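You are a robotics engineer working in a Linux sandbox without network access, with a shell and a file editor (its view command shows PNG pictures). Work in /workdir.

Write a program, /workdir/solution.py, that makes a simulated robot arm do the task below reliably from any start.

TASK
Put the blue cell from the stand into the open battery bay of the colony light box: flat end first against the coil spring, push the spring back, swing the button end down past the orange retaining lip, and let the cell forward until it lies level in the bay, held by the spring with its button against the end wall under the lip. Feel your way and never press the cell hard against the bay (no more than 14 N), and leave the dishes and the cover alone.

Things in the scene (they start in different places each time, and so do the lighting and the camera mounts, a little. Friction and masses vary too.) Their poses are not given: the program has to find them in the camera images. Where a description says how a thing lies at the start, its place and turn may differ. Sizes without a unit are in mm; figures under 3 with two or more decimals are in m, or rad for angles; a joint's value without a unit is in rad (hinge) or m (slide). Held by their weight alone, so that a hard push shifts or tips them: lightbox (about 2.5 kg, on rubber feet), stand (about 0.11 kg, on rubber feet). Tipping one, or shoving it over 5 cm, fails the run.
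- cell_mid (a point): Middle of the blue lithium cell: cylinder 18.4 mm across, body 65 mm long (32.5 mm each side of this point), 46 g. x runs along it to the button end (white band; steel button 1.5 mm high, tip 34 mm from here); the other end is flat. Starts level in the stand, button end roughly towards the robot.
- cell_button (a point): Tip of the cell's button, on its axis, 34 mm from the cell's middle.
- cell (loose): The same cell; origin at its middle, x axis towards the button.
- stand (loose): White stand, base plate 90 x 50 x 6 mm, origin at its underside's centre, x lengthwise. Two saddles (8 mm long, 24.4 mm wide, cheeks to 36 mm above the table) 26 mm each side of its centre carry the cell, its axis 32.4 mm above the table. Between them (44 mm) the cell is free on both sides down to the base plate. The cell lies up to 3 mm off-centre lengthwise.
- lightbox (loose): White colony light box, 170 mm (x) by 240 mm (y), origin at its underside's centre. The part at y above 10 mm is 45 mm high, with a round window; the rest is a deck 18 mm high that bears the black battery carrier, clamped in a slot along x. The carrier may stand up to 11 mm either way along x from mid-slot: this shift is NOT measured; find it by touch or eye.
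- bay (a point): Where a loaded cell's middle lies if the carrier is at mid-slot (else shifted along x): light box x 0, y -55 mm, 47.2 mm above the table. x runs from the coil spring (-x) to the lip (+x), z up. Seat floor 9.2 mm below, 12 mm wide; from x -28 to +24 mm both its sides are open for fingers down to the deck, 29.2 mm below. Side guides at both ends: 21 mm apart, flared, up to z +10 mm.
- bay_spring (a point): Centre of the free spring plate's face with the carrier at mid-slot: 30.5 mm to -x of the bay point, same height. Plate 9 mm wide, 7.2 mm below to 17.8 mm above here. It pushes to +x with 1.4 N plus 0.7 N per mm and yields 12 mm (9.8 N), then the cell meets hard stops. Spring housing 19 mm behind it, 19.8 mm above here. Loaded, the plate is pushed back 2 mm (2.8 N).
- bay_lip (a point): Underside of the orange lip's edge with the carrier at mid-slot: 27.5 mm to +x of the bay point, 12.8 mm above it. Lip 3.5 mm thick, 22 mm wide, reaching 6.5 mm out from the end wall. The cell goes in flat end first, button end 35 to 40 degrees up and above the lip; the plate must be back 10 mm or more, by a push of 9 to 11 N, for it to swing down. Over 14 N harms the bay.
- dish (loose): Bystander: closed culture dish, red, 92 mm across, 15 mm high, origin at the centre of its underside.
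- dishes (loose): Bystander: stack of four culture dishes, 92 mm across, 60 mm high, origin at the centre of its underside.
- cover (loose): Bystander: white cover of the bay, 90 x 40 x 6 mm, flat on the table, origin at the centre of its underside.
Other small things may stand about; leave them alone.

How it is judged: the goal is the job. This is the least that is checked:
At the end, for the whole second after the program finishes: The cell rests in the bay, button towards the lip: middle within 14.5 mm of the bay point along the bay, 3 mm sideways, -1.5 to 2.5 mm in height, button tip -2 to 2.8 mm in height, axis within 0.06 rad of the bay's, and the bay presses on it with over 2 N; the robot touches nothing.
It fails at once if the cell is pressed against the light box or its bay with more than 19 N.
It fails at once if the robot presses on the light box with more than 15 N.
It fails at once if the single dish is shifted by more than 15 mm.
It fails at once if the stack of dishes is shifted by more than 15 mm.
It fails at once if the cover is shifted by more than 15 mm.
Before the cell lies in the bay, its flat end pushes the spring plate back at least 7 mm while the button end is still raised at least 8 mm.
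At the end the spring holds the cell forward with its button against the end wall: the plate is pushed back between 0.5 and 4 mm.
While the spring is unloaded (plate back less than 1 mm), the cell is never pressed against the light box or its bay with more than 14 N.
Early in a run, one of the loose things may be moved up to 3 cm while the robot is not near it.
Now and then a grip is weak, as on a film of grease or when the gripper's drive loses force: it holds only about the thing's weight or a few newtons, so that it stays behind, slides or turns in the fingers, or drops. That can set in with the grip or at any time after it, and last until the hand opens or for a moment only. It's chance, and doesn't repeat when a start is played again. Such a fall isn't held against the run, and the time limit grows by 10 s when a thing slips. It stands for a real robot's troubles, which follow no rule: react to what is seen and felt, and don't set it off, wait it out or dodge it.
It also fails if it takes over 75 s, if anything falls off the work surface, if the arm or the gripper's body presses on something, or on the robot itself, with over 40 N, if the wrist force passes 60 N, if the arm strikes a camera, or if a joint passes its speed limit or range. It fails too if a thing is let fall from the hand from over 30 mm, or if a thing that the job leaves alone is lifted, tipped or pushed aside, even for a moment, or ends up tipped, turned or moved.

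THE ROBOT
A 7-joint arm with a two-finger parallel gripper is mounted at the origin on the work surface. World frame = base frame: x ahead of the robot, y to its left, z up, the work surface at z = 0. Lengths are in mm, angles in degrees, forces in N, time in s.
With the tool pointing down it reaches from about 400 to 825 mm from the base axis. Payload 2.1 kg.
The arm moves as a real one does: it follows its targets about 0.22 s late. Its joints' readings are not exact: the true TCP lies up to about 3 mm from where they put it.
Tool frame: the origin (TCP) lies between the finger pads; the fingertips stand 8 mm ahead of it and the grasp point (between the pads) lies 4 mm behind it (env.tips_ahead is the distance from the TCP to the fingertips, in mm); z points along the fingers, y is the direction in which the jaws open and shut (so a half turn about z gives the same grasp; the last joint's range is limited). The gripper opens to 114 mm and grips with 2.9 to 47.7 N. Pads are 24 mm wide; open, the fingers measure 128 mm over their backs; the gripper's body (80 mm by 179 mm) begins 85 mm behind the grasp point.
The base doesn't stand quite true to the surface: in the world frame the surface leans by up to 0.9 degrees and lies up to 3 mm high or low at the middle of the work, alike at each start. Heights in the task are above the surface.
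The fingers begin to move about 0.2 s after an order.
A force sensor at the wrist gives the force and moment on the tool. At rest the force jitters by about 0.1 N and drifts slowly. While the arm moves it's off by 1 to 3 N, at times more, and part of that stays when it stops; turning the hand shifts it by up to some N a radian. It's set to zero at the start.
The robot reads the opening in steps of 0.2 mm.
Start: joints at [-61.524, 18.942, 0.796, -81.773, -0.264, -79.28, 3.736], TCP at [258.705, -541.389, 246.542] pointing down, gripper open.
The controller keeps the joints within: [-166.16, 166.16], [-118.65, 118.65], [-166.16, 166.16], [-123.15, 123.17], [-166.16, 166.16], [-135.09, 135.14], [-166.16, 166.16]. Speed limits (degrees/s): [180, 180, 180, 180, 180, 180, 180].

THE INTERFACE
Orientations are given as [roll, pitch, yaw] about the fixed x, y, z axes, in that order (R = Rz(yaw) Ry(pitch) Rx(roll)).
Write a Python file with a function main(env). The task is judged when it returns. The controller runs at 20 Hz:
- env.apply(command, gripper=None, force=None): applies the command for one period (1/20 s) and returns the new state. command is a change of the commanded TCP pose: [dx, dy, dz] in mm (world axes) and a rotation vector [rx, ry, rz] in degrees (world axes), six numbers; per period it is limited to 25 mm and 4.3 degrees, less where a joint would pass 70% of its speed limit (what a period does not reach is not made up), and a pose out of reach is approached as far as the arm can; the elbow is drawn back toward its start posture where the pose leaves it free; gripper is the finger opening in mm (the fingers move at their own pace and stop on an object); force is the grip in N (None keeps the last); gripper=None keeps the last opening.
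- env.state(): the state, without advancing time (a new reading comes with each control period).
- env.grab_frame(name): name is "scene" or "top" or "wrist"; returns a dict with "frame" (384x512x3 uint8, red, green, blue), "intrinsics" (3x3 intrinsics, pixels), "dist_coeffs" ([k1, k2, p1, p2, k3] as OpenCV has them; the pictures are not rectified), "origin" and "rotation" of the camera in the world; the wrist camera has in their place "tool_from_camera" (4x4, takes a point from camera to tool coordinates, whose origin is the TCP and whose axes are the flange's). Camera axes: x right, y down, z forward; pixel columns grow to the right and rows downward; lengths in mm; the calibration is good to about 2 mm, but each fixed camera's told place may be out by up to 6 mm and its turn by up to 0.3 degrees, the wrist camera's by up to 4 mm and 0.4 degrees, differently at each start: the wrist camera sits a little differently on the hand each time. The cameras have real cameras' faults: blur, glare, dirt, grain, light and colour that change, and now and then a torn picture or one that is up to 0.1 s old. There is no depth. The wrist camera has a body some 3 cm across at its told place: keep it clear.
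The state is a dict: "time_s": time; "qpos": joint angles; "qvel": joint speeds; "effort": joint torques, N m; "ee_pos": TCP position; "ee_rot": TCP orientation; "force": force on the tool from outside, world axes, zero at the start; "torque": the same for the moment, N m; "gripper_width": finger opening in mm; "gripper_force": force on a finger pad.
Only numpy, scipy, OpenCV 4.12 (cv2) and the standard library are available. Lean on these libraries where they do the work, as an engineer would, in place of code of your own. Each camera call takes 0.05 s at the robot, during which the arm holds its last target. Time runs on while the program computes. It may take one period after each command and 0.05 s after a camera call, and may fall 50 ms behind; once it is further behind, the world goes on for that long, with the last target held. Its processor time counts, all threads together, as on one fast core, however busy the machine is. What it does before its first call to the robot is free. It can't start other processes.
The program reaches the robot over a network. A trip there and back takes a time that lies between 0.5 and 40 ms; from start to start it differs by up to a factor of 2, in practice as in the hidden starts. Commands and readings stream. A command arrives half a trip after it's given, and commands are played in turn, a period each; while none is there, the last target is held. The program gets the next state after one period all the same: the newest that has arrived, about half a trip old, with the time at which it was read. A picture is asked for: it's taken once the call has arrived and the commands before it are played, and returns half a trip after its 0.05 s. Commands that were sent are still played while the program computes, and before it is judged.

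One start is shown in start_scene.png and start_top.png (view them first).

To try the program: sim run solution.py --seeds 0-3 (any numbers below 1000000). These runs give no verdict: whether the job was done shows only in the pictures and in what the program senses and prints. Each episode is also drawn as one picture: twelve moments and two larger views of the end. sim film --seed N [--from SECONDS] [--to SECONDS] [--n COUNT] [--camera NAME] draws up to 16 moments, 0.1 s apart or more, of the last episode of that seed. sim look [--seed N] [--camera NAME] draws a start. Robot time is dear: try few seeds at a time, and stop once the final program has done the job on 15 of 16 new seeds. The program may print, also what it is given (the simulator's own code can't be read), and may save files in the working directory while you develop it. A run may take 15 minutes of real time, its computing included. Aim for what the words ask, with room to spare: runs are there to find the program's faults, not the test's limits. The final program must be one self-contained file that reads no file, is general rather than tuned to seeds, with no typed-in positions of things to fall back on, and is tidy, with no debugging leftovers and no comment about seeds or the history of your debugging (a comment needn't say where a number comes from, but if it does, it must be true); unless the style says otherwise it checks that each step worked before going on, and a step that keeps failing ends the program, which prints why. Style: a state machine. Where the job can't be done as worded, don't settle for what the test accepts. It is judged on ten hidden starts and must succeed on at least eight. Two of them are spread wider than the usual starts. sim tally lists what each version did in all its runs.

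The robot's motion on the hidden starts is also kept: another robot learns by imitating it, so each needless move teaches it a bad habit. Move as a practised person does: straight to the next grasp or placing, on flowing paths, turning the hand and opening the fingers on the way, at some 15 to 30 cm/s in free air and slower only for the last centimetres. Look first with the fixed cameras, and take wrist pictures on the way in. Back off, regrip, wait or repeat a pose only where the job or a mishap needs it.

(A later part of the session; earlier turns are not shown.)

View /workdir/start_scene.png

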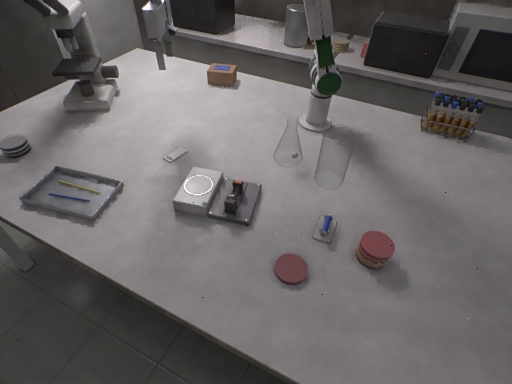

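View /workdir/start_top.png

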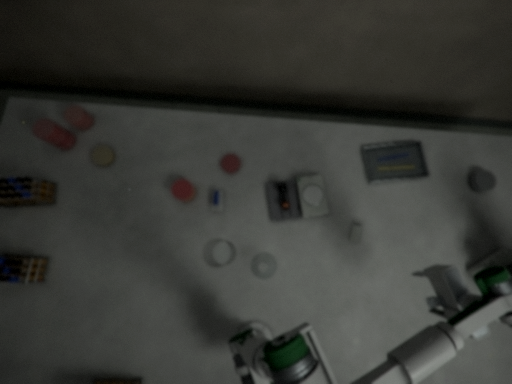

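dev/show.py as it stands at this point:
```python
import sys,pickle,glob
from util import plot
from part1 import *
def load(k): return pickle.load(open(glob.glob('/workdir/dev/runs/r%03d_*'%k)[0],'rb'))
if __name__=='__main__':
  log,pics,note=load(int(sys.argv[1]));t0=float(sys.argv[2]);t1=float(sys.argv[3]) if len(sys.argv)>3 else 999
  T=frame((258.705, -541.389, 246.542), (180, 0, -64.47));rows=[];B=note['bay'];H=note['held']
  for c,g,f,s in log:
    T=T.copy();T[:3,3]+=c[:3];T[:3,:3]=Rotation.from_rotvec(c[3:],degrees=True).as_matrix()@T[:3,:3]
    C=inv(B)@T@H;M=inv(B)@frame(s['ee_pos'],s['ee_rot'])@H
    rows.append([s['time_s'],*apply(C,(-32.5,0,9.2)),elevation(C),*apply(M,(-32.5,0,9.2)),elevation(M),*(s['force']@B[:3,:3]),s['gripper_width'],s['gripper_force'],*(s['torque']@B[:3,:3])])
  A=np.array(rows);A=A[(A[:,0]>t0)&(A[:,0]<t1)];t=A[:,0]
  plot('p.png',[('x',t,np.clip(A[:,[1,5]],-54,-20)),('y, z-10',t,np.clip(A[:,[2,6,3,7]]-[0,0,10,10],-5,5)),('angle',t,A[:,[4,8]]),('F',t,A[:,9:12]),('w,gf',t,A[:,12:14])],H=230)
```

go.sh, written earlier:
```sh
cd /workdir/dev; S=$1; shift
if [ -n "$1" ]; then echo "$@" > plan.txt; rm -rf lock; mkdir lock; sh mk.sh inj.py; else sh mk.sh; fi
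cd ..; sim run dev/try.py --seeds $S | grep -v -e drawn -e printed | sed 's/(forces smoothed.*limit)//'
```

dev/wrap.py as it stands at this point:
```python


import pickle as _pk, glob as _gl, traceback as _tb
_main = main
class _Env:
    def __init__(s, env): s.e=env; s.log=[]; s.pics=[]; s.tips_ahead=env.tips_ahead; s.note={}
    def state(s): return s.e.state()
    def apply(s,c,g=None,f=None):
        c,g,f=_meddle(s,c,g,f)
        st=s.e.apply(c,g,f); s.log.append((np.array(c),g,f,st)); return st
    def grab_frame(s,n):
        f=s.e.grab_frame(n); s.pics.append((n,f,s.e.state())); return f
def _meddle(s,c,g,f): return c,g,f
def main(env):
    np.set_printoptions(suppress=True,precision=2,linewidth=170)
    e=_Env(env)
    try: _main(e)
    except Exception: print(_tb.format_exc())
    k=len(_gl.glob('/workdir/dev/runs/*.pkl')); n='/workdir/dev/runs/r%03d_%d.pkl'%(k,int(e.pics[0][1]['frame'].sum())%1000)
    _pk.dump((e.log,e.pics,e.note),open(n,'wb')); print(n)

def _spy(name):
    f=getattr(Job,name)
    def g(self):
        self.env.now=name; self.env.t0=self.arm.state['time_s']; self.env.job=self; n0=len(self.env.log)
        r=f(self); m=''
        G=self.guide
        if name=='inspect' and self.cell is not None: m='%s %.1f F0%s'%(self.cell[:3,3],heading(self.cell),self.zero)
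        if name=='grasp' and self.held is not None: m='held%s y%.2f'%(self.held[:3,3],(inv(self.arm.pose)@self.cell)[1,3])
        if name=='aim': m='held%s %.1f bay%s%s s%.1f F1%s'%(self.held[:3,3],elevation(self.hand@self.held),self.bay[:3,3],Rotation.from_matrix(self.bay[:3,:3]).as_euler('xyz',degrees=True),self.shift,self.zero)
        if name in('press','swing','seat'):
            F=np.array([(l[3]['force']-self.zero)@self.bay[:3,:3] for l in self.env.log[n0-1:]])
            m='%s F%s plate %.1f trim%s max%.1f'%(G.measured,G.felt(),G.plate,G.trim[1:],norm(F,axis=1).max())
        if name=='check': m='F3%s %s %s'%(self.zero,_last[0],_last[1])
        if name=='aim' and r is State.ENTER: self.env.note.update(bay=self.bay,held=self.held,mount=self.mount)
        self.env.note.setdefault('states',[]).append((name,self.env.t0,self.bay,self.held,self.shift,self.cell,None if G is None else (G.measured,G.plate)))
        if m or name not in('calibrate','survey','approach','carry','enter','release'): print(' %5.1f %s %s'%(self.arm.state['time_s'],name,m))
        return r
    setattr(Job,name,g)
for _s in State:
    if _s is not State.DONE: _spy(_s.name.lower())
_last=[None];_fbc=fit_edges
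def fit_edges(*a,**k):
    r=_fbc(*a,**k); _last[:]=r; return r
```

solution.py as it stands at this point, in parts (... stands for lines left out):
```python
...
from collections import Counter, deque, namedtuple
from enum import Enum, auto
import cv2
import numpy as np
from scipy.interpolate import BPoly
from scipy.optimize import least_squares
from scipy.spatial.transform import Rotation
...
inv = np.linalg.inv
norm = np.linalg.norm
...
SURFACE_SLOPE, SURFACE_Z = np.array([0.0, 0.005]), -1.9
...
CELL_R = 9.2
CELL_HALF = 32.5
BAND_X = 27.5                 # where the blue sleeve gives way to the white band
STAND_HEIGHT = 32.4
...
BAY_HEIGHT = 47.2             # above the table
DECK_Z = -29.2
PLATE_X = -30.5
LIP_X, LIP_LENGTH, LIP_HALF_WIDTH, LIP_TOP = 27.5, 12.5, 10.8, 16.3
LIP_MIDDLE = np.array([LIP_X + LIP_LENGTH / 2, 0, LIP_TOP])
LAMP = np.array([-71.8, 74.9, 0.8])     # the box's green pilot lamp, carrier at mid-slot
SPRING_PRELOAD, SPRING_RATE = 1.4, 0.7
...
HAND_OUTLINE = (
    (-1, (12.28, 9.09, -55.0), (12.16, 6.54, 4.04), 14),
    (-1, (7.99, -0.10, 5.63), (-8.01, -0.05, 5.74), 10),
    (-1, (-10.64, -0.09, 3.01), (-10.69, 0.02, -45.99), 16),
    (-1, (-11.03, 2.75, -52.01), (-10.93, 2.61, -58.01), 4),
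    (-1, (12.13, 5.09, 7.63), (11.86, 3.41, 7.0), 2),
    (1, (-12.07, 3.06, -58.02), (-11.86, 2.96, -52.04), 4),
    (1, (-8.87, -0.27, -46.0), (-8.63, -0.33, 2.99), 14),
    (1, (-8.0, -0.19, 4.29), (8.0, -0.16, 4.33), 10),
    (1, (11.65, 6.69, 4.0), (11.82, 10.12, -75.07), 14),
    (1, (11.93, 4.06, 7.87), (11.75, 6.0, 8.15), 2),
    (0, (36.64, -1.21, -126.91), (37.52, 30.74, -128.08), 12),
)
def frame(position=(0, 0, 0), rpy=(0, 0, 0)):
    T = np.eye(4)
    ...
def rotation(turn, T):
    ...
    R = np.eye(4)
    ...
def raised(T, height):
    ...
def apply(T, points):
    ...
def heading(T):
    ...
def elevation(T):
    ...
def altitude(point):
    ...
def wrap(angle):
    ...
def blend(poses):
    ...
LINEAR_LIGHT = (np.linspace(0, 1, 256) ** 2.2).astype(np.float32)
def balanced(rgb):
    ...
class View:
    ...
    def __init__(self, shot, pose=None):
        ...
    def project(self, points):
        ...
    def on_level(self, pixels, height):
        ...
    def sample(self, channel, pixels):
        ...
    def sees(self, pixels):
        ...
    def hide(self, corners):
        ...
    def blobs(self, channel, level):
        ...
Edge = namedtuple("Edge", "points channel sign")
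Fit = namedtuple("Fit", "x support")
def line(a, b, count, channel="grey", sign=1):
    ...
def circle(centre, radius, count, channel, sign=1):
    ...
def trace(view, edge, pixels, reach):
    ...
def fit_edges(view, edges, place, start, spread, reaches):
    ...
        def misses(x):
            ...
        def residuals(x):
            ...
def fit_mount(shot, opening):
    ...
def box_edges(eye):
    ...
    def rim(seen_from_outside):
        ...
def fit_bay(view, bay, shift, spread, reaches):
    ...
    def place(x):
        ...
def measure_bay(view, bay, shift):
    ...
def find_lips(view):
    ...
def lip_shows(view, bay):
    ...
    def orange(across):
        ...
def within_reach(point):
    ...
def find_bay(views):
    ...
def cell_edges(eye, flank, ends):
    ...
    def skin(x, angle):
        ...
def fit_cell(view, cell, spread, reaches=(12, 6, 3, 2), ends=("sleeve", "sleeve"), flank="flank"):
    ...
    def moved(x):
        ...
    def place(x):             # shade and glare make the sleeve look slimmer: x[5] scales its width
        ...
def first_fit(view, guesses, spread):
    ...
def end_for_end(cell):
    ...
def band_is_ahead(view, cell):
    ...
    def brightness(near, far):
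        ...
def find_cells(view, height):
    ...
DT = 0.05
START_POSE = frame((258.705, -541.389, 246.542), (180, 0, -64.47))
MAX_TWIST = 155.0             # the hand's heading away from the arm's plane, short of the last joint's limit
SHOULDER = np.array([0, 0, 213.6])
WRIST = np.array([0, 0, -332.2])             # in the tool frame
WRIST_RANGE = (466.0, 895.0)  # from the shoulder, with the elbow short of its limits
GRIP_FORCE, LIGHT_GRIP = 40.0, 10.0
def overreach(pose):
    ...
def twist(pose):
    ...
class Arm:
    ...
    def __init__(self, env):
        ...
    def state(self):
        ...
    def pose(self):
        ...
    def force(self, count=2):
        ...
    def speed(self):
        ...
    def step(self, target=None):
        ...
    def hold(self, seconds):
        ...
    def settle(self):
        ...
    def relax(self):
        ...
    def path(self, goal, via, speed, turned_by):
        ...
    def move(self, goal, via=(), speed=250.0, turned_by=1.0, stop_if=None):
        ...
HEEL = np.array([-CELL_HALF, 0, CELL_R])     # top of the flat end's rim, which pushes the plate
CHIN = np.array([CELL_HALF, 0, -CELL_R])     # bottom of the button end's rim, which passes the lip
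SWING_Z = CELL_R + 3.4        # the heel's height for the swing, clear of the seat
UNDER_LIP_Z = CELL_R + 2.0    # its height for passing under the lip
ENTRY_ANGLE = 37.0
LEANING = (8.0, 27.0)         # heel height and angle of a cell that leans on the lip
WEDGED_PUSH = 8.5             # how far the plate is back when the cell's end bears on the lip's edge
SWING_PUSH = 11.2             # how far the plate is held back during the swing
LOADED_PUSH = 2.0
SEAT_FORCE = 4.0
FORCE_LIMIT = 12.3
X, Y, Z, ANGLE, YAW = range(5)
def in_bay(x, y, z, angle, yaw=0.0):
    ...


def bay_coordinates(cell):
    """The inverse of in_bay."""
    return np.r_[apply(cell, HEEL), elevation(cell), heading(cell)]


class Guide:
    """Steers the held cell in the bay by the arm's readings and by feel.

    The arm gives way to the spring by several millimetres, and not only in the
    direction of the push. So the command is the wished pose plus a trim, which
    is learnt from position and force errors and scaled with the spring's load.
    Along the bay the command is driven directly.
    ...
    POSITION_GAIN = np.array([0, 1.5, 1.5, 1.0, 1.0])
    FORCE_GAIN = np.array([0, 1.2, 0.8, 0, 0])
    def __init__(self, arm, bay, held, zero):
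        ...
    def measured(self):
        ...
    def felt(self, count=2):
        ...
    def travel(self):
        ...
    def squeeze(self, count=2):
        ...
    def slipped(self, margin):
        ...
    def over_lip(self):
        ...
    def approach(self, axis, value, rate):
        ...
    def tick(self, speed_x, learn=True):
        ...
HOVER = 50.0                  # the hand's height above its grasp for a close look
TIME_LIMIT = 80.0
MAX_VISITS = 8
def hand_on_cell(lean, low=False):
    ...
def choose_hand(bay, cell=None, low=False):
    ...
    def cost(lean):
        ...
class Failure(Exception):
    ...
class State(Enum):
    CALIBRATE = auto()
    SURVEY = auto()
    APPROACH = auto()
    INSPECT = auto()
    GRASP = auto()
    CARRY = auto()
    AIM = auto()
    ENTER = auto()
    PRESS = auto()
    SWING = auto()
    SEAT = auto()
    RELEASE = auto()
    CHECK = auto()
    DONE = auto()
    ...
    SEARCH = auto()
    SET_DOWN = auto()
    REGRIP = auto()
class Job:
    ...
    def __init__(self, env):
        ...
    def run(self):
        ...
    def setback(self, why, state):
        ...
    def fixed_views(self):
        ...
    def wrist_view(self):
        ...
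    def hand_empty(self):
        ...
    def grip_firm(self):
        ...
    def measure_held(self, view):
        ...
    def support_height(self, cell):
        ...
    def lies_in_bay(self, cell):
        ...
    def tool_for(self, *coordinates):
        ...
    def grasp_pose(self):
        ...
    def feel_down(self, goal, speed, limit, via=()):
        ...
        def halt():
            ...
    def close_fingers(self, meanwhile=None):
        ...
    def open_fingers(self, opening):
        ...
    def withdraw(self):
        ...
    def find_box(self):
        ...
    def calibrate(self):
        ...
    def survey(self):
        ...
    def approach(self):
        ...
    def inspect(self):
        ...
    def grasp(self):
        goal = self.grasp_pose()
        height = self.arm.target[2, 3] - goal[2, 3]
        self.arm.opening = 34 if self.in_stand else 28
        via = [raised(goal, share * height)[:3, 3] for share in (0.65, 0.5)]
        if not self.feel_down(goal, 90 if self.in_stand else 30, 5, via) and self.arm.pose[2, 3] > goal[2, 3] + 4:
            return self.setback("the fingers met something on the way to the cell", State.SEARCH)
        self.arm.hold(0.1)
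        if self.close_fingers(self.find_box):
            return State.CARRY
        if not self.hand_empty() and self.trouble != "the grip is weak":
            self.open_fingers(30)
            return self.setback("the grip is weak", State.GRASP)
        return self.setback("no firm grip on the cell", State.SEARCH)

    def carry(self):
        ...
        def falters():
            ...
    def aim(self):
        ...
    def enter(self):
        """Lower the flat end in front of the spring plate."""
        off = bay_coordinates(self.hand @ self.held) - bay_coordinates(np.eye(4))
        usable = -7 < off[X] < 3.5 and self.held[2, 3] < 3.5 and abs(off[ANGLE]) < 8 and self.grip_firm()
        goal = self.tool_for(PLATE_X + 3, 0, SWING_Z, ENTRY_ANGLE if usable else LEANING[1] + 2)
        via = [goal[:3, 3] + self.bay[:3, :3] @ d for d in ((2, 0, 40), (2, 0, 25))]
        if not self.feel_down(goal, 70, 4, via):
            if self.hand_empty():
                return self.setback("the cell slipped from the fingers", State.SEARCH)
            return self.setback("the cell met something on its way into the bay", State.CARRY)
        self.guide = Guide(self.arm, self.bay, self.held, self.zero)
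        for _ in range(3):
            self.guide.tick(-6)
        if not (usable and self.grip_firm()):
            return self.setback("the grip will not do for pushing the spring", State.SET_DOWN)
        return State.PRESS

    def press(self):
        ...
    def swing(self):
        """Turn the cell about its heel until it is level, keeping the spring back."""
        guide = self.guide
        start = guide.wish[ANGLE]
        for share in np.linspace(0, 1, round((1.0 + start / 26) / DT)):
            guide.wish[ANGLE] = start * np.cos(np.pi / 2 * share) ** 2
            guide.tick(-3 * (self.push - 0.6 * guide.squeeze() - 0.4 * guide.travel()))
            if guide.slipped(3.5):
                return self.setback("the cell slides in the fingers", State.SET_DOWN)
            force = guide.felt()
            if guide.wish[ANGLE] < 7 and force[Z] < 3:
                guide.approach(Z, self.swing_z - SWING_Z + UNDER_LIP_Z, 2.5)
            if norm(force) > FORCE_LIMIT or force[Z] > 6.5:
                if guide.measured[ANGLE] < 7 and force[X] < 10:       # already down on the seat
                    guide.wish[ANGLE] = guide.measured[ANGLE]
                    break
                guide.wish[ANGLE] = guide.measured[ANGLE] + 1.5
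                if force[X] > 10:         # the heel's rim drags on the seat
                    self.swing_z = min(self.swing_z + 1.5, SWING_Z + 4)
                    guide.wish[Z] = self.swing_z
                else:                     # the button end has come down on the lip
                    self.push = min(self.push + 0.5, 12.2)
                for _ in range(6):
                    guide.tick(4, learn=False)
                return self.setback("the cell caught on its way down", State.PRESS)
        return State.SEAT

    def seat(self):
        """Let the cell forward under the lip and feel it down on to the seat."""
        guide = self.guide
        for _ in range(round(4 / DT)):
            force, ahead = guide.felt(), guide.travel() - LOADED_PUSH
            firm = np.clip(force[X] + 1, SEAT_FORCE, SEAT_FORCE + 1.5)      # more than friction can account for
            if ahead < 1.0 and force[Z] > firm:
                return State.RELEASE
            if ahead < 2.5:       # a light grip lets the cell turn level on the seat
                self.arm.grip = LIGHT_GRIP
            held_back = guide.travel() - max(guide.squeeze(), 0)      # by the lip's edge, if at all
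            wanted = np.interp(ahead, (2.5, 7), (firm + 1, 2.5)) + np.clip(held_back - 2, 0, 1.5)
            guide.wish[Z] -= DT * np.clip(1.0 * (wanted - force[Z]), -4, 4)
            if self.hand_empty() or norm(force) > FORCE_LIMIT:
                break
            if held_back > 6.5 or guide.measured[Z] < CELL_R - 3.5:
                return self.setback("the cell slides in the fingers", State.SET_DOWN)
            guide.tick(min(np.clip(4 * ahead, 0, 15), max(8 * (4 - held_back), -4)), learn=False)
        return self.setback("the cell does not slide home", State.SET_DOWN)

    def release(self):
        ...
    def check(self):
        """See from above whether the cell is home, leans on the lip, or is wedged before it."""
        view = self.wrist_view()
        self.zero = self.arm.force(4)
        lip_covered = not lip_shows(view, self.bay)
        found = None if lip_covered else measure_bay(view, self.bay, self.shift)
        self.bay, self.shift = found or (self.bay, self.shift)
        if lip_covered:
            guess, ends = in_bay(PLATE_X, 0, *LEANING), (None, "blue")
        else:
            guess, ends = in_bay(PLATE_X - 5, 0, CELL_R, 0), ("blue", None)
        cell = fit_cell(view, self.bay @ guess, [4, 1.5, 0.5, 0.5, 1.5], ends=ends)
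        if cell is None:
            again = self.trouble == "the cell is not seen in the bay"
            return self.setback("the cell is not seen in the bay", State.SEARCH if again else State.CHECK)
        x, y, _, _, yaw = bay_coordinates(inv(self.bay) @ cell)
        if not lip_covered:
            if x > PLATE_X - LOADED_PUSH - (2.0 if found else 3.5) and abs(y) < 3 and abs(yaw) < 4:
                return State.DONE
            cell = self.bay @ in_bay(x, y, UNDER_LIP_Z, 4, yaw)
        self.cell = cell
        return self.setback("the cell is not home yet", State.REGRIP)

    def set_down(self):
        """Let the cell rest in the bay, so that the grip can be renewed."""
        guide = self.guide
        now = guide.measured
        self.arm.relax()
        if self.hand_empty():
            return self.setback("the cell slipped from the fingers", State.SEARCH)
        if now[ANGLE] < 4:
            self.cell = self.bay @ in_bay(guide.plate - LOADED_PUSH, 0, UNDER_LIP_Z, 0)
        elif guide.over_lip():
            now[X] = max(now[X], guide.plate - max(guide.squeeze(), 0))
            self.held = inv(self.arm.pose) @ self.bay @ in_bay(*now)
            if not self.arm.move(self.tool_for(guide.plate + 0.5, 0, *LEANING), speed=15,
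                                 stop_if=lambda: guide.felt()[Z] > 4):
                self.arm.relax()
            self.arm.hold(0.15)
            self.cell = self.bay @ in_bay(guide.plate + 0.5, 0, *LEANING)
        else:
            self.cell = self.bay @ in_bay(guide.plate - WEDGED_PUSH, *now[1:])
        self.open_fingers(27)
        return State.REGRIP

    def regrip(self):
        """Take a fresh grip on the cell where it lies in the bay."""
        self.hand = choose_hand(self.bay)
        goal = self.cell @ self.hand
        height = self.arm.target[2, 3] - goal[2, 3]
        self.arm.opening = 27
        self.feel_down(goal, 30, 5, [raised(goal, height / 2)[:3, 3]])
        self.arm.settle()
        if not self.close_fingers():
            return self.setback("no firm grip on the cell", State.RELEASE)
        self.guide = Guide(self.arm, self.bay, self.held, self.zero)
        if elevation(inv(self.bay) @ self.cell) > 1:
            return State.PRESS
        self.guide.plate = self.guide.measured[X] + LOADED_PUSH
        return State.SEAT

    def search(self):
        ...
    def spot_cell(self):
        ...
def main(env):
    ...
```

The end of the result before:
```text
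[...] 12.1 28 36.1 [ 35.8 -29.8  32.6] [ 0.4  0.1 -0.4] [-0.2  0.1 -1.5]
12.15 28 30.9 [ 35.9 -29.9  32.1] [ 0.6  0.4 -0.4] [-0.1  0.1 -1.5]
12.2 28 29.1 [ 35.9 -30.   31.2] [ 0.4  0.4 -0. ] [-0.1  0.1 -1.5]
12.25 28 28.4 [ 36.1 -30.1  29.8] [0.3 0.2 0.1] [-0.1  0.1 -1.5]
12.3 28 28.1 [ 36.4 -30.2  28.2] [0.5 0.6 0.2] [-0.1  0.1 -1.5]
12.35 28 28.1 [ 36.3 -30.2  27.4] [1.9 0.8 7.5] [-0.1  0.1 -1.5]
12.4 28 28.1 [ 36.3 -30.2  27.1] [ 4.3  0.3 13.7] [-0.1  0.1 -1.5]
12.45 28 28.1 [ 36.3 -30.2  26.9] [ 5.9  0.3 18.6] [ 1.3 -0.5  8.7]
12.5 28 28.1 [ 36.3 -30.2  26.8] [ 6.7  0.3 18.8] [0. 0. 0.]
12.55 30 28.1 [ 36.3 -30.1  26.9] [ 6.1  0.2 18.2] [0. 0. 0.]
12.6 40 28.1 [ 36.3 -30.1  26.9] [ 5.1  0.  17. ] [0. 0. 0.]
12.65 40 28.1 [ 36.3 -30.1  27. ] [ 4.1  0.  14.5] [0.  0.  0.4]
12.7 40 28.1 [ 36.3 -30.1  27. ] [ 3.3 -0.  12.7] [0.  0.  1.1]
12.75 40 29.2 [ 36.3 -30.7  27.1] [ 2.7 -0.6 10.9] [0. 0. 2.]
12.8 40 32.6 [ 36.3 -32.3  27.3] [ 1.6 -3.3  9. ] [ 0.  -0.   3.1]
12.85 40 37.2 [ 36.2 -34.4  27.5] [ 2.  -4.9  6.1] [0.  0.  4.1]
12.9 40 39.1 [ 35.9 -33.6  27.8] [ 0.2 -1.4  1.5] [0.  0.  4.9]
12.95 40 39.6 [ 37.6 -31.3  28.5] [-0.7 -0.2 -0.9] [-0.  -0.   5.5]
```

```bash
cd /workdir/dev && python3 - <<'E'
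s=open('part2.py').read()
def rep(a,b):
    global s
    assert s.count(a)==1,a
    s=s.replace(a,b)
rep('''        self.arm.opening = 34 if self.in_stand else 28
        via = [raised(goal, share * height)[:3, 3] for share in (0.65, 0.5)]
        if not self.feel_down(goal, 90 if self.in_stand else 30, 5, via) and self.arm.pose[2, 3] > goal[2, 3] + 4:
            return self.setback("the fingers met something on the way to the cell", State.SEARCH)
''','''        self.arm.opening, speed, limit = (34, 90, 5) if self.in_stand else (25, 16, 3)
        via = [raised(goal, share * height)[:3, 3] for share in (0.65, 0.5)]
        if not self.feel_down(goal, speed, limit, via) and self.arm.pose[2, 3] > goal[2, 3] + 4:
            if self.trouble == "the fingers met something on the way to the cell":
                self.withdraw()
                raise Failure("there is no room for the fingers beside the cell")
            return self.setback("the fingers met something on the way to the cell", State.SEARCH)
''')
rep('''                if guide.measured[ANGLE] < 7 and force[X] < 10:       # already down on the seat
                    guide.wish[ANGLE] = guide.measured[ANGLE]
                    break
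''','''                if guide.measured[ANGLE] < 7:         # past the lip and down on the seat
                    guide.wish[ANGLE] = guide.measured[ANGLE]
                    for _ in range(4):
                        guide.tick(8, learn=False)
                    break
''')
rep('''            wanted = np.interp(ahead''','''            guide.approach(ANGLE, -3 if held_back > 3 else min(guide.wish[ANGLE], 0), 7)
            wanted = np.interp(ahead''')
rep('''        self.guide = Guide(self.arm, self.bay, self.held, self.zero)
        if elevation(inv(self.bay) @ self.cell) > 1:
            return State.PRESS
''','''        angle = elevation(inv(self.bay) @ self.cell)
        seen = self.measure_held(self.wrist_view()) if angle > LEANING[1] - 1 else None
        if seen is not None:      # a cell that the spring has thrown forward leans more steeply
            ahead = (inv(self.held) @ seen)[0, 3] / np.cos(np.radians(angle))
            now = bay_coordinates(inv(self.bay) @ self.arm.pose @ self.held) + (ahead, 0, 0, ahead / 2, 0)
            self.held = inv(self.arm.pose) @ self.bay @ in_bay(*now)
        self.guide = Guide(self.arm, self.bay, self.held, self.zero)
        if angle > 1:
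            return State.PRESS
''')
open('part2.py','w').write(s)
s=open('wrap.py').read()
rep("        if name=='check':","        if name=='regrip': m='%s held%s'%(G.measured,self.held[:3,3])\n        if name=='check':")
open('wrap.py','w').write(s)
E
sh go.sh 32,35,36,37 grease:swing:0.8 grease:swing:1.5 grease:swing:0.3 blip:swing:1.1
```

```text
seed 32: ran (23.56 s, 0.24 s of it while the program computed)
  peaks : {'wrist_N': 11.38, 'joint_speed': 0.36}
    INJECT grease swing 0.8
       4.6 inspect [497.49 215.08  31.57] -160.9 F0[ 0.3   0.04 -0.07]
       6.2 grasp held[ 2.31  0.   -4.21] y-0.08
       8.5 aim held[ 2.08  0.   -4.06] -0.1 bay[ 479.84 -106.91   43.37][ -0.08   0.44 173.05] s5.9 F1[ 0.56 -0.07 -0.9 ]
      11.7 press [-43.54   0.07  12.55  37.6   -0.02] F[ 8.2  -0.48 -0.54] plate -33.8 trim[-0.13 -0.7  -0.43 -0.03] max8.2
      fault at 12.53
    12.6 s: the cell slides in the fingers; next SET_DOWN
      12.6 swing [-50.37   0.28  11.44  30.17  -0.05] F[ 6.08 -0.2   1.87] plate -33.8 trim[-0.82  1.08 -0.94 -0.01] max11.3
      13.8 set_down 
      15.1 regrip [-26.22  -0.12   8.01  30.53   0.03] held[-5.52 -0.   -3.57]
      16.8 press [-42.91   0.01  12.63  37.22  -0.02] F[ 8.38 -0.4   0.87] plate -32.8 trim[-0.2  -0.28 -0.31 -0.14] max8.6
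      19.2 swing [-43.17  -0.23  12.73   0.76  -0.04] F[10.71 -1.04  4.93] plate -32.8 trim[-1.65  4.19 -1.44  0.  ] max11.9
      20.6 seat [-34.97  -0.04  11.73  -0.67  -0.  ] F[3.29 0.04 4.3 ] plate -32.8 trim[-1.65  4.19 -1.44  0.  ] max11.8
      22.2 check F3[ 0.31  0.14 -0.04] [ 3.25 -0.64  0.01  0.03 -0.4   0.96] [0.92 1.   1.  ]
    The cell is loaded.
    /workdir/dev/runs/r053_538.pkl
seed 35: ran (24.06 s, 0.2 s of it while the program computed)
  peaks : {'wrist_N': 9.93, 'joint_speed': 0.37}
    INJECT grease swing 1.5
       4.0 inspect [487.77 109.79  30.68] -162.3 F0[ 0.3   0.51 -0.13]
       5.5 grasp held[ 2.64  0.   -4.13] y-0.08
       7.9 aim held[ 1.79  0.   -3.51] -0.3 bay[ 569.8  -186.35   43.24][  -0.45    0.47 -162.04] s-7.4 F1[ 1.06  0.68 -0.87]
      11.0 press [-41.52   0.73  12.57  37.5   -0.25] F[ 8.17 -1.22 -0.63] plate -31.8 trim[-2.22 -0.76 -0.47  0.17] max8.4
      fault at 12.57
    12.6 s: the cell slides in the fingers; next SET_DOWN
      12.6 swing [-45.43   0.76  12.67  14.18   0.08] F[6.21 0.03 1.04] plate -31.8 trim[-5.89  1.59 -1.32  0.31] max10.6
      13.1 set_down 
      14.2 regrip [-40.27   0.79  12.72  14.09   0.1 ] held[ 0.49  0.   -3.65]
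      15.1 press [-41.83   1.28  12.12  14.99  -0.19] F[ 8.28 -3.35  4.32] plate -31.8 trim[-1.44  0.63 -0.23  0.02] max10.0
      16.7 swing [-43.17   0.87  12.7    0.81  -0.43] F[ 9.87 -0.01  3.07] plate -31.8 trim[-6.64  4.01 -1.17  0.39] max11.0
    18.2 s: the cell slides in the fingers; next SET_DOWN
      18.2 seat [-38.54  -1.7   12.02  -1.     0.2 ] F[0.6  1.75 0.84] plate -31.8 trim[-6.64  4.01 -1.17  0.39] max10.5
      18.7 set_down 
      19.9 regrip [-33.85  -0.91  11.18   0.04  -0.03] held[ 1.43  0.   -3.69]
      21.1 seat [-33.86   1.34   9.29  -0.05  -0.02] F[ 2.95 -1.83  4.14] plate -31.9 trim[0. 0. 0. 0.] max5.7
      22.7 check F3[ 0.16  0.28 -0.05] [ 2.99  0.68 -0.01  0.01 -0.25  0.94] [0.92 1.   0.67]
    The cell is loaded.
    /workdir/dev/runs/r054_369.pkl
seed 36: ran (25.9 s, 0.17 s of it while the program computed)
  peaks : {'wrist_N': 13.41, 'joint_speed': 0.32}
    INJECT grease swing 0.3
       4.7 inspect [443.3  231.07  31.64] 165.6 F0[ 0.5   0.46 -0.33]
       6.2 grasp held[ 2.2   0.   -4.44] y-0.72
       8.6 aim held[ 2.34 -0.   -4.41] -0.2 bay[444.7  -94.44  42.84][ -0.17   0.5  176.39] s5.4 F1[ 0.33  0.42 -0.95]
      11.8 press [-43.7    0.17  12.68  37.61  -0.06] F[ 8.31 -0.74 -0.64] plate -33.8 trim[-0.5  -0.93 -0.43  0.02] max8.5
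      fault at 12.13
    12.2 s: the cell slides in the fingers; next SET_DOWN
      12.2 swing [-48.49   0.58  11.09  36.79  -0.09] F[ 5.65 -0.78  1.48] plate -33.8 trim[-0.94 -1.   -0.64  0.05] max9.0
      13.6 set_down 
      14.8 regrip [-24.25  -0.02   8.01  31.52   0.04] held[-7.31 -0.   -2.72]
      16.7 press [-44.19   0.17  13.02  37.41  -0.06] F[ 8.35 -0.58  0.55] plate -34.3 trim[-0.46 -0.97 -0.38  0.01] max8.6
    18.8 s: the cell caught on its way down; next PRESS
      18.8 swing [-42.23   0.01  14.4    9.97  -0.45] F[ 7.47  0.35 -0.36] plate -34.3 trim[-2.79  2.76 -1.38  0.17] max13.1
      19.3 press [-43.36   0.06  14.28  11.65  -0.08] F[ 8.26 -0.23 -0.52] plate -33.4 trim[-2.81  1.77 -1.14  0.38] max8.4
    20.0 s: the cell caught on its way down; next PRESS
      20.0 swing [-43.76   0.02  14.52  12.49  -0.1 ] F[ 8.75  0.18 -2.95] plate -33.4 trim[-2.94  1.86 -1.21  0.39] max14.5
      20.0 press [-43.76   0.02  14.52  12.49  -0.1 ] F[ 8.75  0.18 -2.95] plate -33.6 trim[-2.94  1.86 -1.21  0.39] max9.1
    20.9 s: the cell caught on its way down; next PRESS
      20.9 swing [-43.65  -0.03  14.7   12.99  -0.28] F[ 8.38  0.39 -4.6 ] plate -33.6 trim[-2.86  1.4  -1.2   0.54] max13.0
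      20.9 press [-43.65  -0.03  14.7   12.99  -0.28] F[ 8.38  0.39 -4.6 ] plate -33.7 trim[-2.86  1.4  -1.2   0.54] max9.7
    21.8 s: the cell caught on its way down; next PRESS
      21.8 swing [-43.86  -0.03  14.91  13.27  -0.16] F[ 9.2   0.72 -3.14] plate -33.7 trim[-2.81  1.17 -1.21  0.62] max13.2
      21.8 press [-43.86  -0.03  14.91  13.27  -0.16] F[ 9.2   0.72 -3.14] plate -33.0 trim[-2.81  1.17 -1.21  0.62] max9.6
    22.7 s: the cell caught on its way down; next PRESS
      22.7 swing [-43.55  -0.01  15.03  12.91  -0.14] F[ 8.47  0.18 -4.19] plate -33.0 trim[-2.58  1.38 -1.22  0.62] max12.6
      22.7 press [-43.55  -0.01  15.03  12.91  -0.14] F[ 8.47  0.18 -4.19] plate -33.5 trim[-2.58  1.38 -1.22  0.62] max9.5
    23.7 s: the cell caught on its way down; next PRESS
      23.7 swing [-43.82  -0.04  15.08  12.77  -0.18] F[ 8.59 -0.05 -3.07] plate -33.5 trim[-2.59  1.27 -1.21  0.62] max13.4
      23.7 press [-43.82  -0.04  15.08  12.77  -0.18] F[ 8.59 -0.05 -3.07] plate -33.7 trim[-2.59  1.27 -1.21  0.62] max9.1
    24.6 s: the cell caught on its way down; next PRESS
      24.6 swing [-43.88  -0.03  15.07  13.21  -0.11] F[ 8.79  0.48 -3.03] plate -33.7 trim[-2.53  1.19 -1.19  0.64] max13.3
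    Stopped: PRESS keeps failing: the cell caught on its way down
    /workdir/dev/runs/r055_516.pkl
seed 37: ran (24.52 s, 0.19 s of it while the program computed)
  peaks : {'wrist_N': 10.87, 'joint_speed': 0.32}
    INJECT blip swing 1.1
       4.5 inspect [396.14 215.96  31.46] 161.1 F0[ 0.2  -0.71  0.06]
       6.0 grasp held[ 2.18  0.   -4.42] y-0.93
       8.5 aim held[ 2.52 -0.   -4.36] -0.3 bay[ 424.55 -117.58   42.41][  -0.05    0.39 -171.63] s-1.8 F1[ 0.39 -1.06 -0.27]
      11.9 press [-45.28   0.26  12.76  37.6   -0.22] F[ 8.17 -1.32 -0.58] plate -35.6 trim[-1.84 -0.95 -0.49  0.1 ] max8.4
      fault at 13.05
    13.1 s: the cell slides in the fingers; next SET_DOWN
      13.1 swing [-51.07   0.45  12.43  23.66  -0.22] F[6.38 0.17 0.47] plate -35.6 trim[-4.07  0.54 -1.05  0.39] max11.1
      14.2 set_down 
      15.7 regrip [-33.54  -0.16   8.06  27.78   0.04] held[-0.21  0.   -4.05]
      17.2 press [-46.07   0.35  12.85  37.61  -0.24] F[ 8.2   0.29 -0.81] plate -36.3 trim[-0.97 -1.78 -0.45  0.29] max8.4
      19.6 swing [-46.62   0.46  13.95   0.82  -0.12] F[9.58 0.61 3.76] plate -36.3 trim[-3.18  2.55 -1.65 -0.06] max11.3
      21.6 seat [-39.09   0.14  12.19  -0.94  -0.07] F[2.31 1.71 5.22] plate -36.3 trim[-3.18  2.55 -1.65 -0.06] max10.4
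      23.2 check F3[ 0.44 -0.97 -0.15] [ 3.85 -1.62  0.04 -0.02 -0.85  0.96] [1.   1.   0.67]
    The cell is loaded.
    /workdir/dev/runs/r052_407.pkl
4 run
```

```bash
cd /workdir/dev && python3 - <<'E'
from show import *
for k,a,b in((54,17.2,18.4),(39,15.5,16.1),(52,20.3,21.7)):
  log,_,n=load(k);B=n['bay'];print(k)
  for c,g,f,s in log:
    if a<s['time_s']<b: print(round(s['time_s'],2),g,f,round(s['gripper_width'],1),round(s['gripper_force'],1),np.round(apply(inv(B),s['ee_pos']),1),np.round(s['force']@B[:3,:3],1))
E
```

```text
54
17.23 8 40.0 16.5 40.0 [-8.3  0.5 -0.1] [ 6.7  1.9 -0.2]
17.27 8 40.0 16.5 40.0 [-7.9  0.5 -0.1] [ 6.5  1.6 -0.1]
17.32 8 40.0 16.5 40.0 [-7.5  0.6 -0.1] [ 6.2  1.7 -0. ]
17.38 8 40.0 16.5 40.0 [-7.1  0.6 -0.1] [5.7 1.5 0.3]
17.43 8 40.0 16.5 40.0 [-6.7  0.6 -0.1] [5.5 1.3 0.7]
17.48 8 40.0 16.5 40.0 [-6.4  0.6 -0.2] [5.3 1.1 1.1]
17.52 8 40.0 16.5 40.0 [-6.1  0.6 -0.2] [5.  1.2 1.1]
17.57 8 40.0 16.5 40.0 [-5.7  0.6 -0.2] [5.  1.1 1.3]
17.62 8 40.0 16.5 40.0 [-5.4  0.7 -0.3] [4.4 0.8 1.6]
17.68 8 40.0 16.5 40.0 [-5.1  0.7 -0.3] [4.7 0.6 2.2]
17.73 8 40.0 16.5 40.0 [-5.   0.7 -0.3] [4.4 0.9 2.2]
17.77 8 40.0 16.5 40.0 [-4.9  0.7 -0.4] [4.3 1.2 2.3]
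17.82 8 40.0 16.5 40.0 [-4.6  0.6 -0.4] [4.1 1.6 2. ]
17.88 8 40.0 16.5 40.0 [-4.   0.1 -0.9] [3.6 1.  1. ]
17.93 8 10.0 16.9 10.0 [-3.5 -0.4 -1.3] [3.1 1.4 0.8]
17.98 8 10.0 16.9 10.0 [-3.2 -0.8 -1.5] [2.8 1.2 0.6]
18.02 8 10.0 16.9 10.0 [-3.  -1.1 -1.7] [2.9 1.4 0.9]
18.07 8 10.0 16.9 10.0 [-2.9 -1.2 -1.8] [2.8 1.6 1.2]
18.12 8 10.0 17.0 5.6 [-3.6 -1.2 -1.8] [ 0.3  1.1 -0.1]
18.18 8 10.0 17.2 1.4 [-5.5 -1.2 -1.5] [-0.6  0.9  0. ]
18.23 8 10.0 17.9 1.0 [-6.7 -1.5 -1.4] [-0.7  2.  -0.1]
18.27 8 10.0 19.4 1.0 [-6.4 -2.2 -1.8] [-0.7  1.8  0.2]
18.32 8 10.0 20.7 0.9 [-5.3 -2.9 -2.4] [-0.2  1.1 -0.2]
18.38 27 10.0 19.4 1.0 [-4.7 -2.3 -2.5] [-0.4  1.8 -0.1]
39
15.54 8 40.0 16.4 40.0 [-3.7 -0.1 -0.8] [4.9 0.1 2.1]
15.59 8 40.0 16.4 40.0 [-3.4 -0.1 -0.8] [4.5 0.1 2.3]
15.64 8 10.0 16.9 10.0 [-3.5  0.  -0.8] [3.7 0.3 1.7]
15.69 8 10.0 16.9 10.0 [-3.2  0.  -1. ] [3.7 0.2 2.1]
15.74 8 10.0 16.9 10.0 [-2.7  0.  -1.2] [3.2 0.5 1.5]
15.79 8 10.0 16.9 10.0 [-2.1 -0.  -1.5] [3.  0.6 1.6]
15.84 8 10.0 16.9 9.5 [-2.9 -0.1 -1.4] [ 0.2  1.  -0. ]
15.89 8 10.0 16.9 9.4 [-2.9 -0.  -1.4] [-0.5  1.  -0.1]
15.94 8 10.0 16.9 9.4 [-2.8 -0.  -1.4] [-0.9  0.8  0.3]
15.99 8 10.0 16.9 9.4 [-2.2 -0.1 -1.6] [-1.2  0.9  0.2]
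16.04 8 10.0 16.9 9.4 [-1.3 -0.1 -2. ] [-0.9  1.1  0.2]
16.09 8 10.0 16.9 9.4 [-0.4 -0.1 -2.4] [-0.5  1.4  0.5]
52
20.31 8 40.0 16.4 40.0 [-9.8  0.7  0.8] [6.1 0.7 2.3]
20.36 8 40.0 16.4 40.0 [-9.4  0.8  0.8] [5.9 0.4 2.5]
20.41 8 40.0 16.4 40.0 [-9.1  0.8  0.8] [5.7 0.3 2.6]
20.46 8 40.0 16.4 40.0 [-8.7  0.8  0.7] [5.5 0.2 2.6]
20.51 8 40.0 16.4 40.0 [-8.3  0.8  0.6] [5.2 0.2 2.5]
20.56 8 10.0 16.9 10.0 [-7.8  0.9  0.3] [4.7 0.8 1.3]
20.61 8 10.0 16.9 10.0 [-7.6  0.9  0.2] [4.1 0.8 1.9]
20.66 8 10.0 16.9 10.0 [-7.5  0.9  0. ] [4.5 0.7 2. ]
20.71 8 10.0 16.9 10.0 [-7.6  0.9 -0.2] [4.2 0.7 2.1]
20.76 8 10.0 16.9 10.0 [-7.4  0.9 -0.5] [4.4 1.3 1.9]
20.81 8 10.0 16.9 10.0 [-7.4  0.7 -0.8] [4.5 1.6 1.5]
20.86 8 10.0 16.9 10.0 [-7.3  0.5 -1.1] [4.5 1.8 2. ]
20.91 8 10.0 16.9 10.0 [-7.4  0.5 -1.2] [4.1 2.  2.9]
20.96 8 10.0 16.9 10.0 [-7.4  0.4 -1.3] [4.2 2.3 3.2]
21.01 8 10.0 16.9 10.0 [-7.4  0.4 -1.4] [4.1 2.5 3.7]
21.06 8 10.0 16.9 10.0 [-7.4  0.4 -1.4] [4.  2.6 4.4]
21.11 8 10.0 16.9 10.0 [-7.4  0.3 -1.5] [3.8 2.6 5.2]
21.16 8 10.0 16.9 10.0 [-7.4  0.3 -1.6] [3.9 2.9 5.7]
21.21 8 10.0 16.9 10.0 [-7.4  0.3 -1.6] [3.6 2.9 6.2]
21.26 8 10.0 16.9 10.0 [-7.4  0.3 -1.6] [3.5 2.6 6.2]
21.31 8 10.0 16.9 10.0 [-7.4  0.3 -1.6] [3.2 2.6 6.3]
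21.36 8 10.0 16.9 10.0 [-7.4  0.3 -1.6] [3.1 2.6 6. ]
21.41 8 10.0 16.9 10.0 [-7.4  0.3 -1.6] [2.8 2.9 5.4]
21.46 8 10.0 16.9 10.0 [-7.4  0.3 -1.6] [2.6 2.8 5.6]
21.51 8 10.0 16.9 10.0 [-7.3  0.3 -1.6] [2.2 2.8 5. ]
21.56 8 10.0 16.9 10.0 [-7.2  0.2 -1.5] [1.9 2.9 4.6]
21.61 8 10.0 16.9 10.0 [-7.   0.1 -1.6] [2.2 2.7 5.3]
21.66 30 10.0 16.9 10.0 [-6.8  0.  -1.6] [1.5 3.  4.6]
```

```bash
cd /workdir/dev && python3 - <<'E'
s=open('part2.py').read()
def rep(a,b):
    global s
    assert s.count(a)==1,a
    s=s.replace(a,b)
rep('''        angle = elevation(inv(self.bay) @ self.cell)
        seen = self.measure_held(self.wrist_view()) if angle > LEANING[1] - 1 else None
        if seen is not None:      # a cell that the spring has thrown forward leans more steeply
            ahead = (inv(self.held) @ seen)[0, 3] / np.cos(np.radians(angle))
            now = bay_coordinates(inv(self.bay) @ self.arm.pose @ self.held) + (ahead, 0, 0, ahead / 2, 0)
            self.held = inv(self.arm.pose) @ self.bay @ in_bay(*now)
        self.guide = Guide(self.arm, self.bay, self.held, self.zero)
        if angle > 1:
            return State.PRESS
''','''        self.guide = Guide(self.arm, self.bay, self.held, self.zero)
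        if elevation(inv(self.bay) @ self.cell) > 1:
            return State.PRESS
''')
rep('''class Guide:''','''def on_lip(seen):
    """Pose of a cell that rests on seat and lip, from a sighting that is unsure in depth and pitch.

    The further it lies from the spring, the more steeply it leans.
    """
    ahead = (inv(in_bay(PLATE_X, 0, *LEANING)) @ seen)[0, 3] / np.cos(np.radians(LEANING[1]))
    _, y, _, _, yaw = bay_coordinates(seen)
    return in_bay(PLATE_X + ahead, y, LEANING[0], LEANING[1] + ahead / 2, yaw)


class Guide:''')
a=s.index("        x, y, _, _, yaw = bay_coordinates(inv(self.bay) @ cell)\n        if not lip_covered");b=s.index('        return self.setback("the cell is not home yet"')
s=s[:a]+'''        seen = inv(self.bay) @ cell
        x, y, _, _, yaw = bay_coordinates(seen)
        if not lip_covered and x > PLATE_X - LOADED_PUSH - (2.0 if found else 3.5) and abs(y) < 3 and abs(yaw) < 4:
            return State.DONE
        self.cell = self.bay @ (on_lip(seen) if lip_covered else in_bay(x, y, UNDER_LIP_Z, 4, yaw))
'''+s[b:]
a=s.index("        if now[ANGLE] < 4:");b=s.index("    def regrip")
s=s[:a]+'''        if now[ANGLE] < 4:
            rest = in_bay(guide.plate - LOADED_PUSH, 0, UNDER_LIP_Z, 0)
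            self.open_fingers(27)
        elif not guide.over_lip():
            rest = in_bay(guide.plate - WEDGED_PUSH, *now[1:])
            self.open_fingers(27)
        else:
            now[X] = max(now[X], guide.plate - max(guide.squeeze(), 0))
            self.held = inv(self.arm.pose) @ self.bay @ in_bay(*now)
            if not self.arm.move(self.tool_for(guide.plate + 0.5, 0, *LEANING), speed=15,
                                 stop_if=lambda: guide.felt()[Z] > 4):
                self.arm.relax()
            self.arm.hold(0.15)
            self.open_fingers(27)
            self.arm.settle()
            rest = in_bay(PLATE_X, 0, *LEANING)
            thrown = [self.bay @ rest @ frame((ahead, 0, 0)) for ahead in (3, 10, 17)]
            cell = first_fit(self.wrist_view(), thrown, [6, 1.5, 1.5, 2, 2])
            if cell is None:
                return self.setback("the cell is unclear between the fingers", State.RELEASE)
            rest = on_lip(inv(self.bay) @ cell)
        self.cell = self.bay @ rest
        return State.REGRIP

'''+s[b:]
open('part2.py','w').write(s)
E
sh go.sh 36,38,39,40 grease:swing:0.3 grease:swing:0.6 weak:enter:0.2 grease:press:0.7
```

```text
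seed 36: ran (23.48 s, 0.2 s of it while the program computed)
  peaks : {'wrist_N': 10.6, 'joint_speed': 0.32}
    INJECT grease swing 0.3
       4.7 inspect [443.36 231.03  31.63] 165.7 F0[ 0.47  0.52 -0.32]
       6.2 grasp held[ 2.34  0.   -4.55] y-0.83
       8.6 aim held[ 2.37 -0.   -4.52] -0.1 bay[444.61 -94.5   42.86][ -0.17   0.49 176.38] s5.4 F1[ 0.28  0.2  -0.85]
      11.8 press [-43.48   0.18  12.69  37.62  -0.08] F[ 8.21 -1.07 -0.9 ] plate -33.6 trim[-0.7  -0.94 -0.4   0.02] max8.4
      fault at 12.14
    12.2 s: the cell slides in the fingers; next SET_DOWN
      12.2 swing [-50.02   0.6   10.7   36.43  -0.11] F[ 5.73 -1.44  2.2 ] plate -33.6 trim[-1.34 -0.95 -0.64  0.06] max10.0
      13.8 set_down 
      15.2 regrip [-29.44  -0.06   8.01  27.52  -0.45] held[ 1.45  0.   -3.93]
      16.8 press [-43.8   -0.18  12.97  37.42   0.12] F[ 8.3  -0.99 -0.16] plate -33.9 trim[-0.01 -1.63 -0.36 -0.2 ] max8.5
      19.2 swing [-43.68  -0.35  13.49   0.82  -0.12] F[10.15 -1.14  3.7 ] plate -33.9 trim[-2.43  3.48 -1.71 -0.05] max11.4
      20.6 seat [-36.77  -0.39  13.93  -0.96  -0.27] F[ 2.99 -0.75  6.24] plate -33.9 trim[-2.43  3.48 -1.71 -0.05] max11.1
      22.1 check F3[ 0.37  0.38 -0.01] [ 5.18 -0.86  0.02  0.06 -0.42  0.95] [1.   1.   0.58]
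    The cell is loaded.
    /workdir/dev/runs/r056_516.pkl
seed 38: ran (27.3 s, 0.28 s of it while the program computed)
  peaks : {'wrist_N': 10.36, 'joint_speed': 0.3}
    INJECT weak enter 0.2
    4.8 s: the cell's outline is unclear; next INSPECT
       4.8 inspect [389.17 298.65  31.99] 174.6 F0[ 0.17  0.14 -0.13]
    4.9 s: the cell's outline is unclear; next SEARCH
       4.9 inspect [389.17 298.65  31.99] 174.6 F0[ 0.11  0.14 -0.11]
       6.8 search 
       8.1 inspect [394.39 299.73  31.68] 176.3 F0[ 0.31  0.25 -0.05]
       9.6 grasp held[ 1.35  0.   -3.84] y0.42
      12.2 aim held[ 0.47 -0.   -1.02] -0.0 bay[482.39 -65.75  42.71][   0.07    0.78 -173.95] s9.6 F1[ 0.4   0.08 -0.87]
      fault at 12.38
    13.9 s: the grip will not do for pushing the spring; next SET_DOWN
      15.9 set_down 
      16.9 regrip [-28.08   2.55   8.01  28.18  -3.09] held[ 1.53  0.   -3.78]
      18.4 press [-40.64   1.59  12.57  37.75  -0.29] F[ 8.3   0.68 -0.55] plate -30.5 trim[-2.02 -1.13 -0.36  0.42] max8.6
      20.8 swing [-41.52   1.41  10.72   0.81   0.15] F[9.7  2.31 0.8 ] plate -30.5 trim[-5.24  2.44 -1.65  0.48] max11.1
    22.1 s: the cell slides in the fingers; next SET_DOWN
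      22.1 seat [-37.12  -0.02  10.91  -1.14   0.82] F[-0.31  1.98  0.86] plate -30.5 trim[-5.24  2.44 -1.65  0.48] max10.1
      22.6 set_down 
      23.6 regrip [-32.54   0.06  11.18   0.04   0.25] held[ 1.73  0.   -4.27]
      24.4 seat [-32.83   0.65  10.89  -0.05  -0.11] F[ 3.09 -0.91  4.84] plate -30.5 trim[0. 0. 0. 0.] max6.7
      25.9 check F3[ 0.32  0.11 -0.24] [ 5.13  0.86 -0.    0.01  0.27  0.93] [1.   1.   0.67]
    The cell is loaded.
    /workdir/dev/runs/r059_373.pkl
seed 39: ran (26.83 s, 0.25 s of it while the program computed)
  peaks : {'wrist_N': 12.73, 'joint_speed': 0.39}
    INJECT grease swing 0.6
       4.8 inspect [491.87 189.79  31.54] -155.2 F0[-0.52  0.11 -0.01]
       6.4 grasp held[ 2.68  0.   -4.11] y0.19
       8.5 aim held[ 2.54 -0.   -3.77] 0.1 bay[504.23 -90.73  43.77][ -0.12   0.33 172.87] s2.7 F1[-0.21  0.12 -0.53]
      11.7 press [-42.8    0.15  12.31  37.55  -0.04] F[ 8.21 -0.07 -0.08] plate -32.8 trim[-0.24 -0.25 -0.43  0.01] max8.3
      fault at 12.32
    12.4 s: the cell slides in the fingers; next SET_DOWN
      12.4 swing [-50.34   0.12  11.34  33.45   0.18] F[ 6.79 -0.62  2.05] plate -32.8 trim[-0.54  1.1  -0.8  -0.03] max11.4
    14.0 s: the cell is unclear between the fingers; next RELEASE
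      14.0 set_down 
    15.3 s: the cell is not home yet; next REGRIP
      15.3 check F3[-0.28  0.23 -0.13] [ 0.   -0.17  0.   -0.05 -0.2   0.93] [1. 1. 1.]
      18.1 regrip [-30.5   -0.22   8.01  26.98  -0.2 ] held[ 1.39  0.   -3.64]
      19.8 press [-45.01  -0.01  12.26  37.41  -0.01] F[ 8.18 -0.31 -2.26] plate -35.3 trim[ 0.24 -0.03 -0.47 -0.06] max8.6
      22.1 swing [-45.36  -0.25  13.08   0.72  -0.03] F[10.59 -0.87  3.32] plate -35.3 trim[-1.07  4.37 -1.52  0.04] max11.8
      23.9 seat [-36.41  -0.09  10.76  -0.5   -0.03] F[ 4.88 -0.16  6.  ] plate -35.3 trim[-1.07  4.37 -1.52  0.04] max11.4
      25.5 check F3[-0.56  0.04 -0.01] [ 4.14 -0.13  0.    0.05 -0.07  0.92] [1.   1.   0.67]
    The cell is loaded.
    /workdir/dev/runs/r057_876.pkl
seed 40: ran (25.03 s, 0.41 s of it while the program computed)
  peaks : {'wrist_N': 11.17, 'joint_speed': 0.4}
    INJECT grease press 0.7
       4.2 inspect [477.37 178.72  31.38] -173.9 F0[ 0.03 -0.05 -0.36]
       5.7 grasp held[ 2.88  0.   -4.19] y-0.53
       7.8 aim held[ 2.85 -0.   -4.1 ] -0.1 bay[504.82 -68.13  43.55][ -0.17   0.33 162.87] s5.7 F1[ 0.3  -0.13 -0.44]
      fault at 10.25
    10.6 s: the cell slides in the fingers; next SET_DOWN
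      10.6 press [-40.65   0.46  13.12  37.26  -0.04] F[4.23 0.56 1.78] plate -32.9 trim[-0.11  0.19 -0.18  0.04] max4.7
    12.5 s: the cell is unclear between the fingers; next RELEASE
      12.5 set_down 
    13.9 s: the cell is not home yet; next REGRIP
      13.9 check F3[-0.06 -0.35 -0.26] [-2.52 -0.86  0.01 -0.01 -0.21  0.96] [0.92 1.   1.  ]
      16.6 regrip [-33.33  -0.8    8.01  25.57  -0.15] held[ 1.45  0.   -3.66]
      18.1 press [-45.19   0.09  11.36  37.57  -0.43] F[ 8.14  0.31 -4.28] plate -35.4 trim[-0.4   0.38 -0.58  0.08] max9.2
      20.5 swing [-45.71  -0.21  11.97   0.67   0.19] F[11.01 -0.64  2.89] plate -35.4 trim[-0.48  5.29 -1.71  0.24] max11.7
      22.1 seat [-37.56  -0.14  10.67  -0.71   0.04] F[ 3.27 -0.1   4.47] plate -35.4 trim[-0.48  5.29 -1.71  0.24] max11.7
      23.7 check F3[-0.17 -0.41  0.03] [ 3.39 -0.86  0.02  0.06 -0.11  0.95] [0.79 1.   0.92]
    The cell is loaded.
    /workdir/dev/runs/r058_243.pkl
4 run
```

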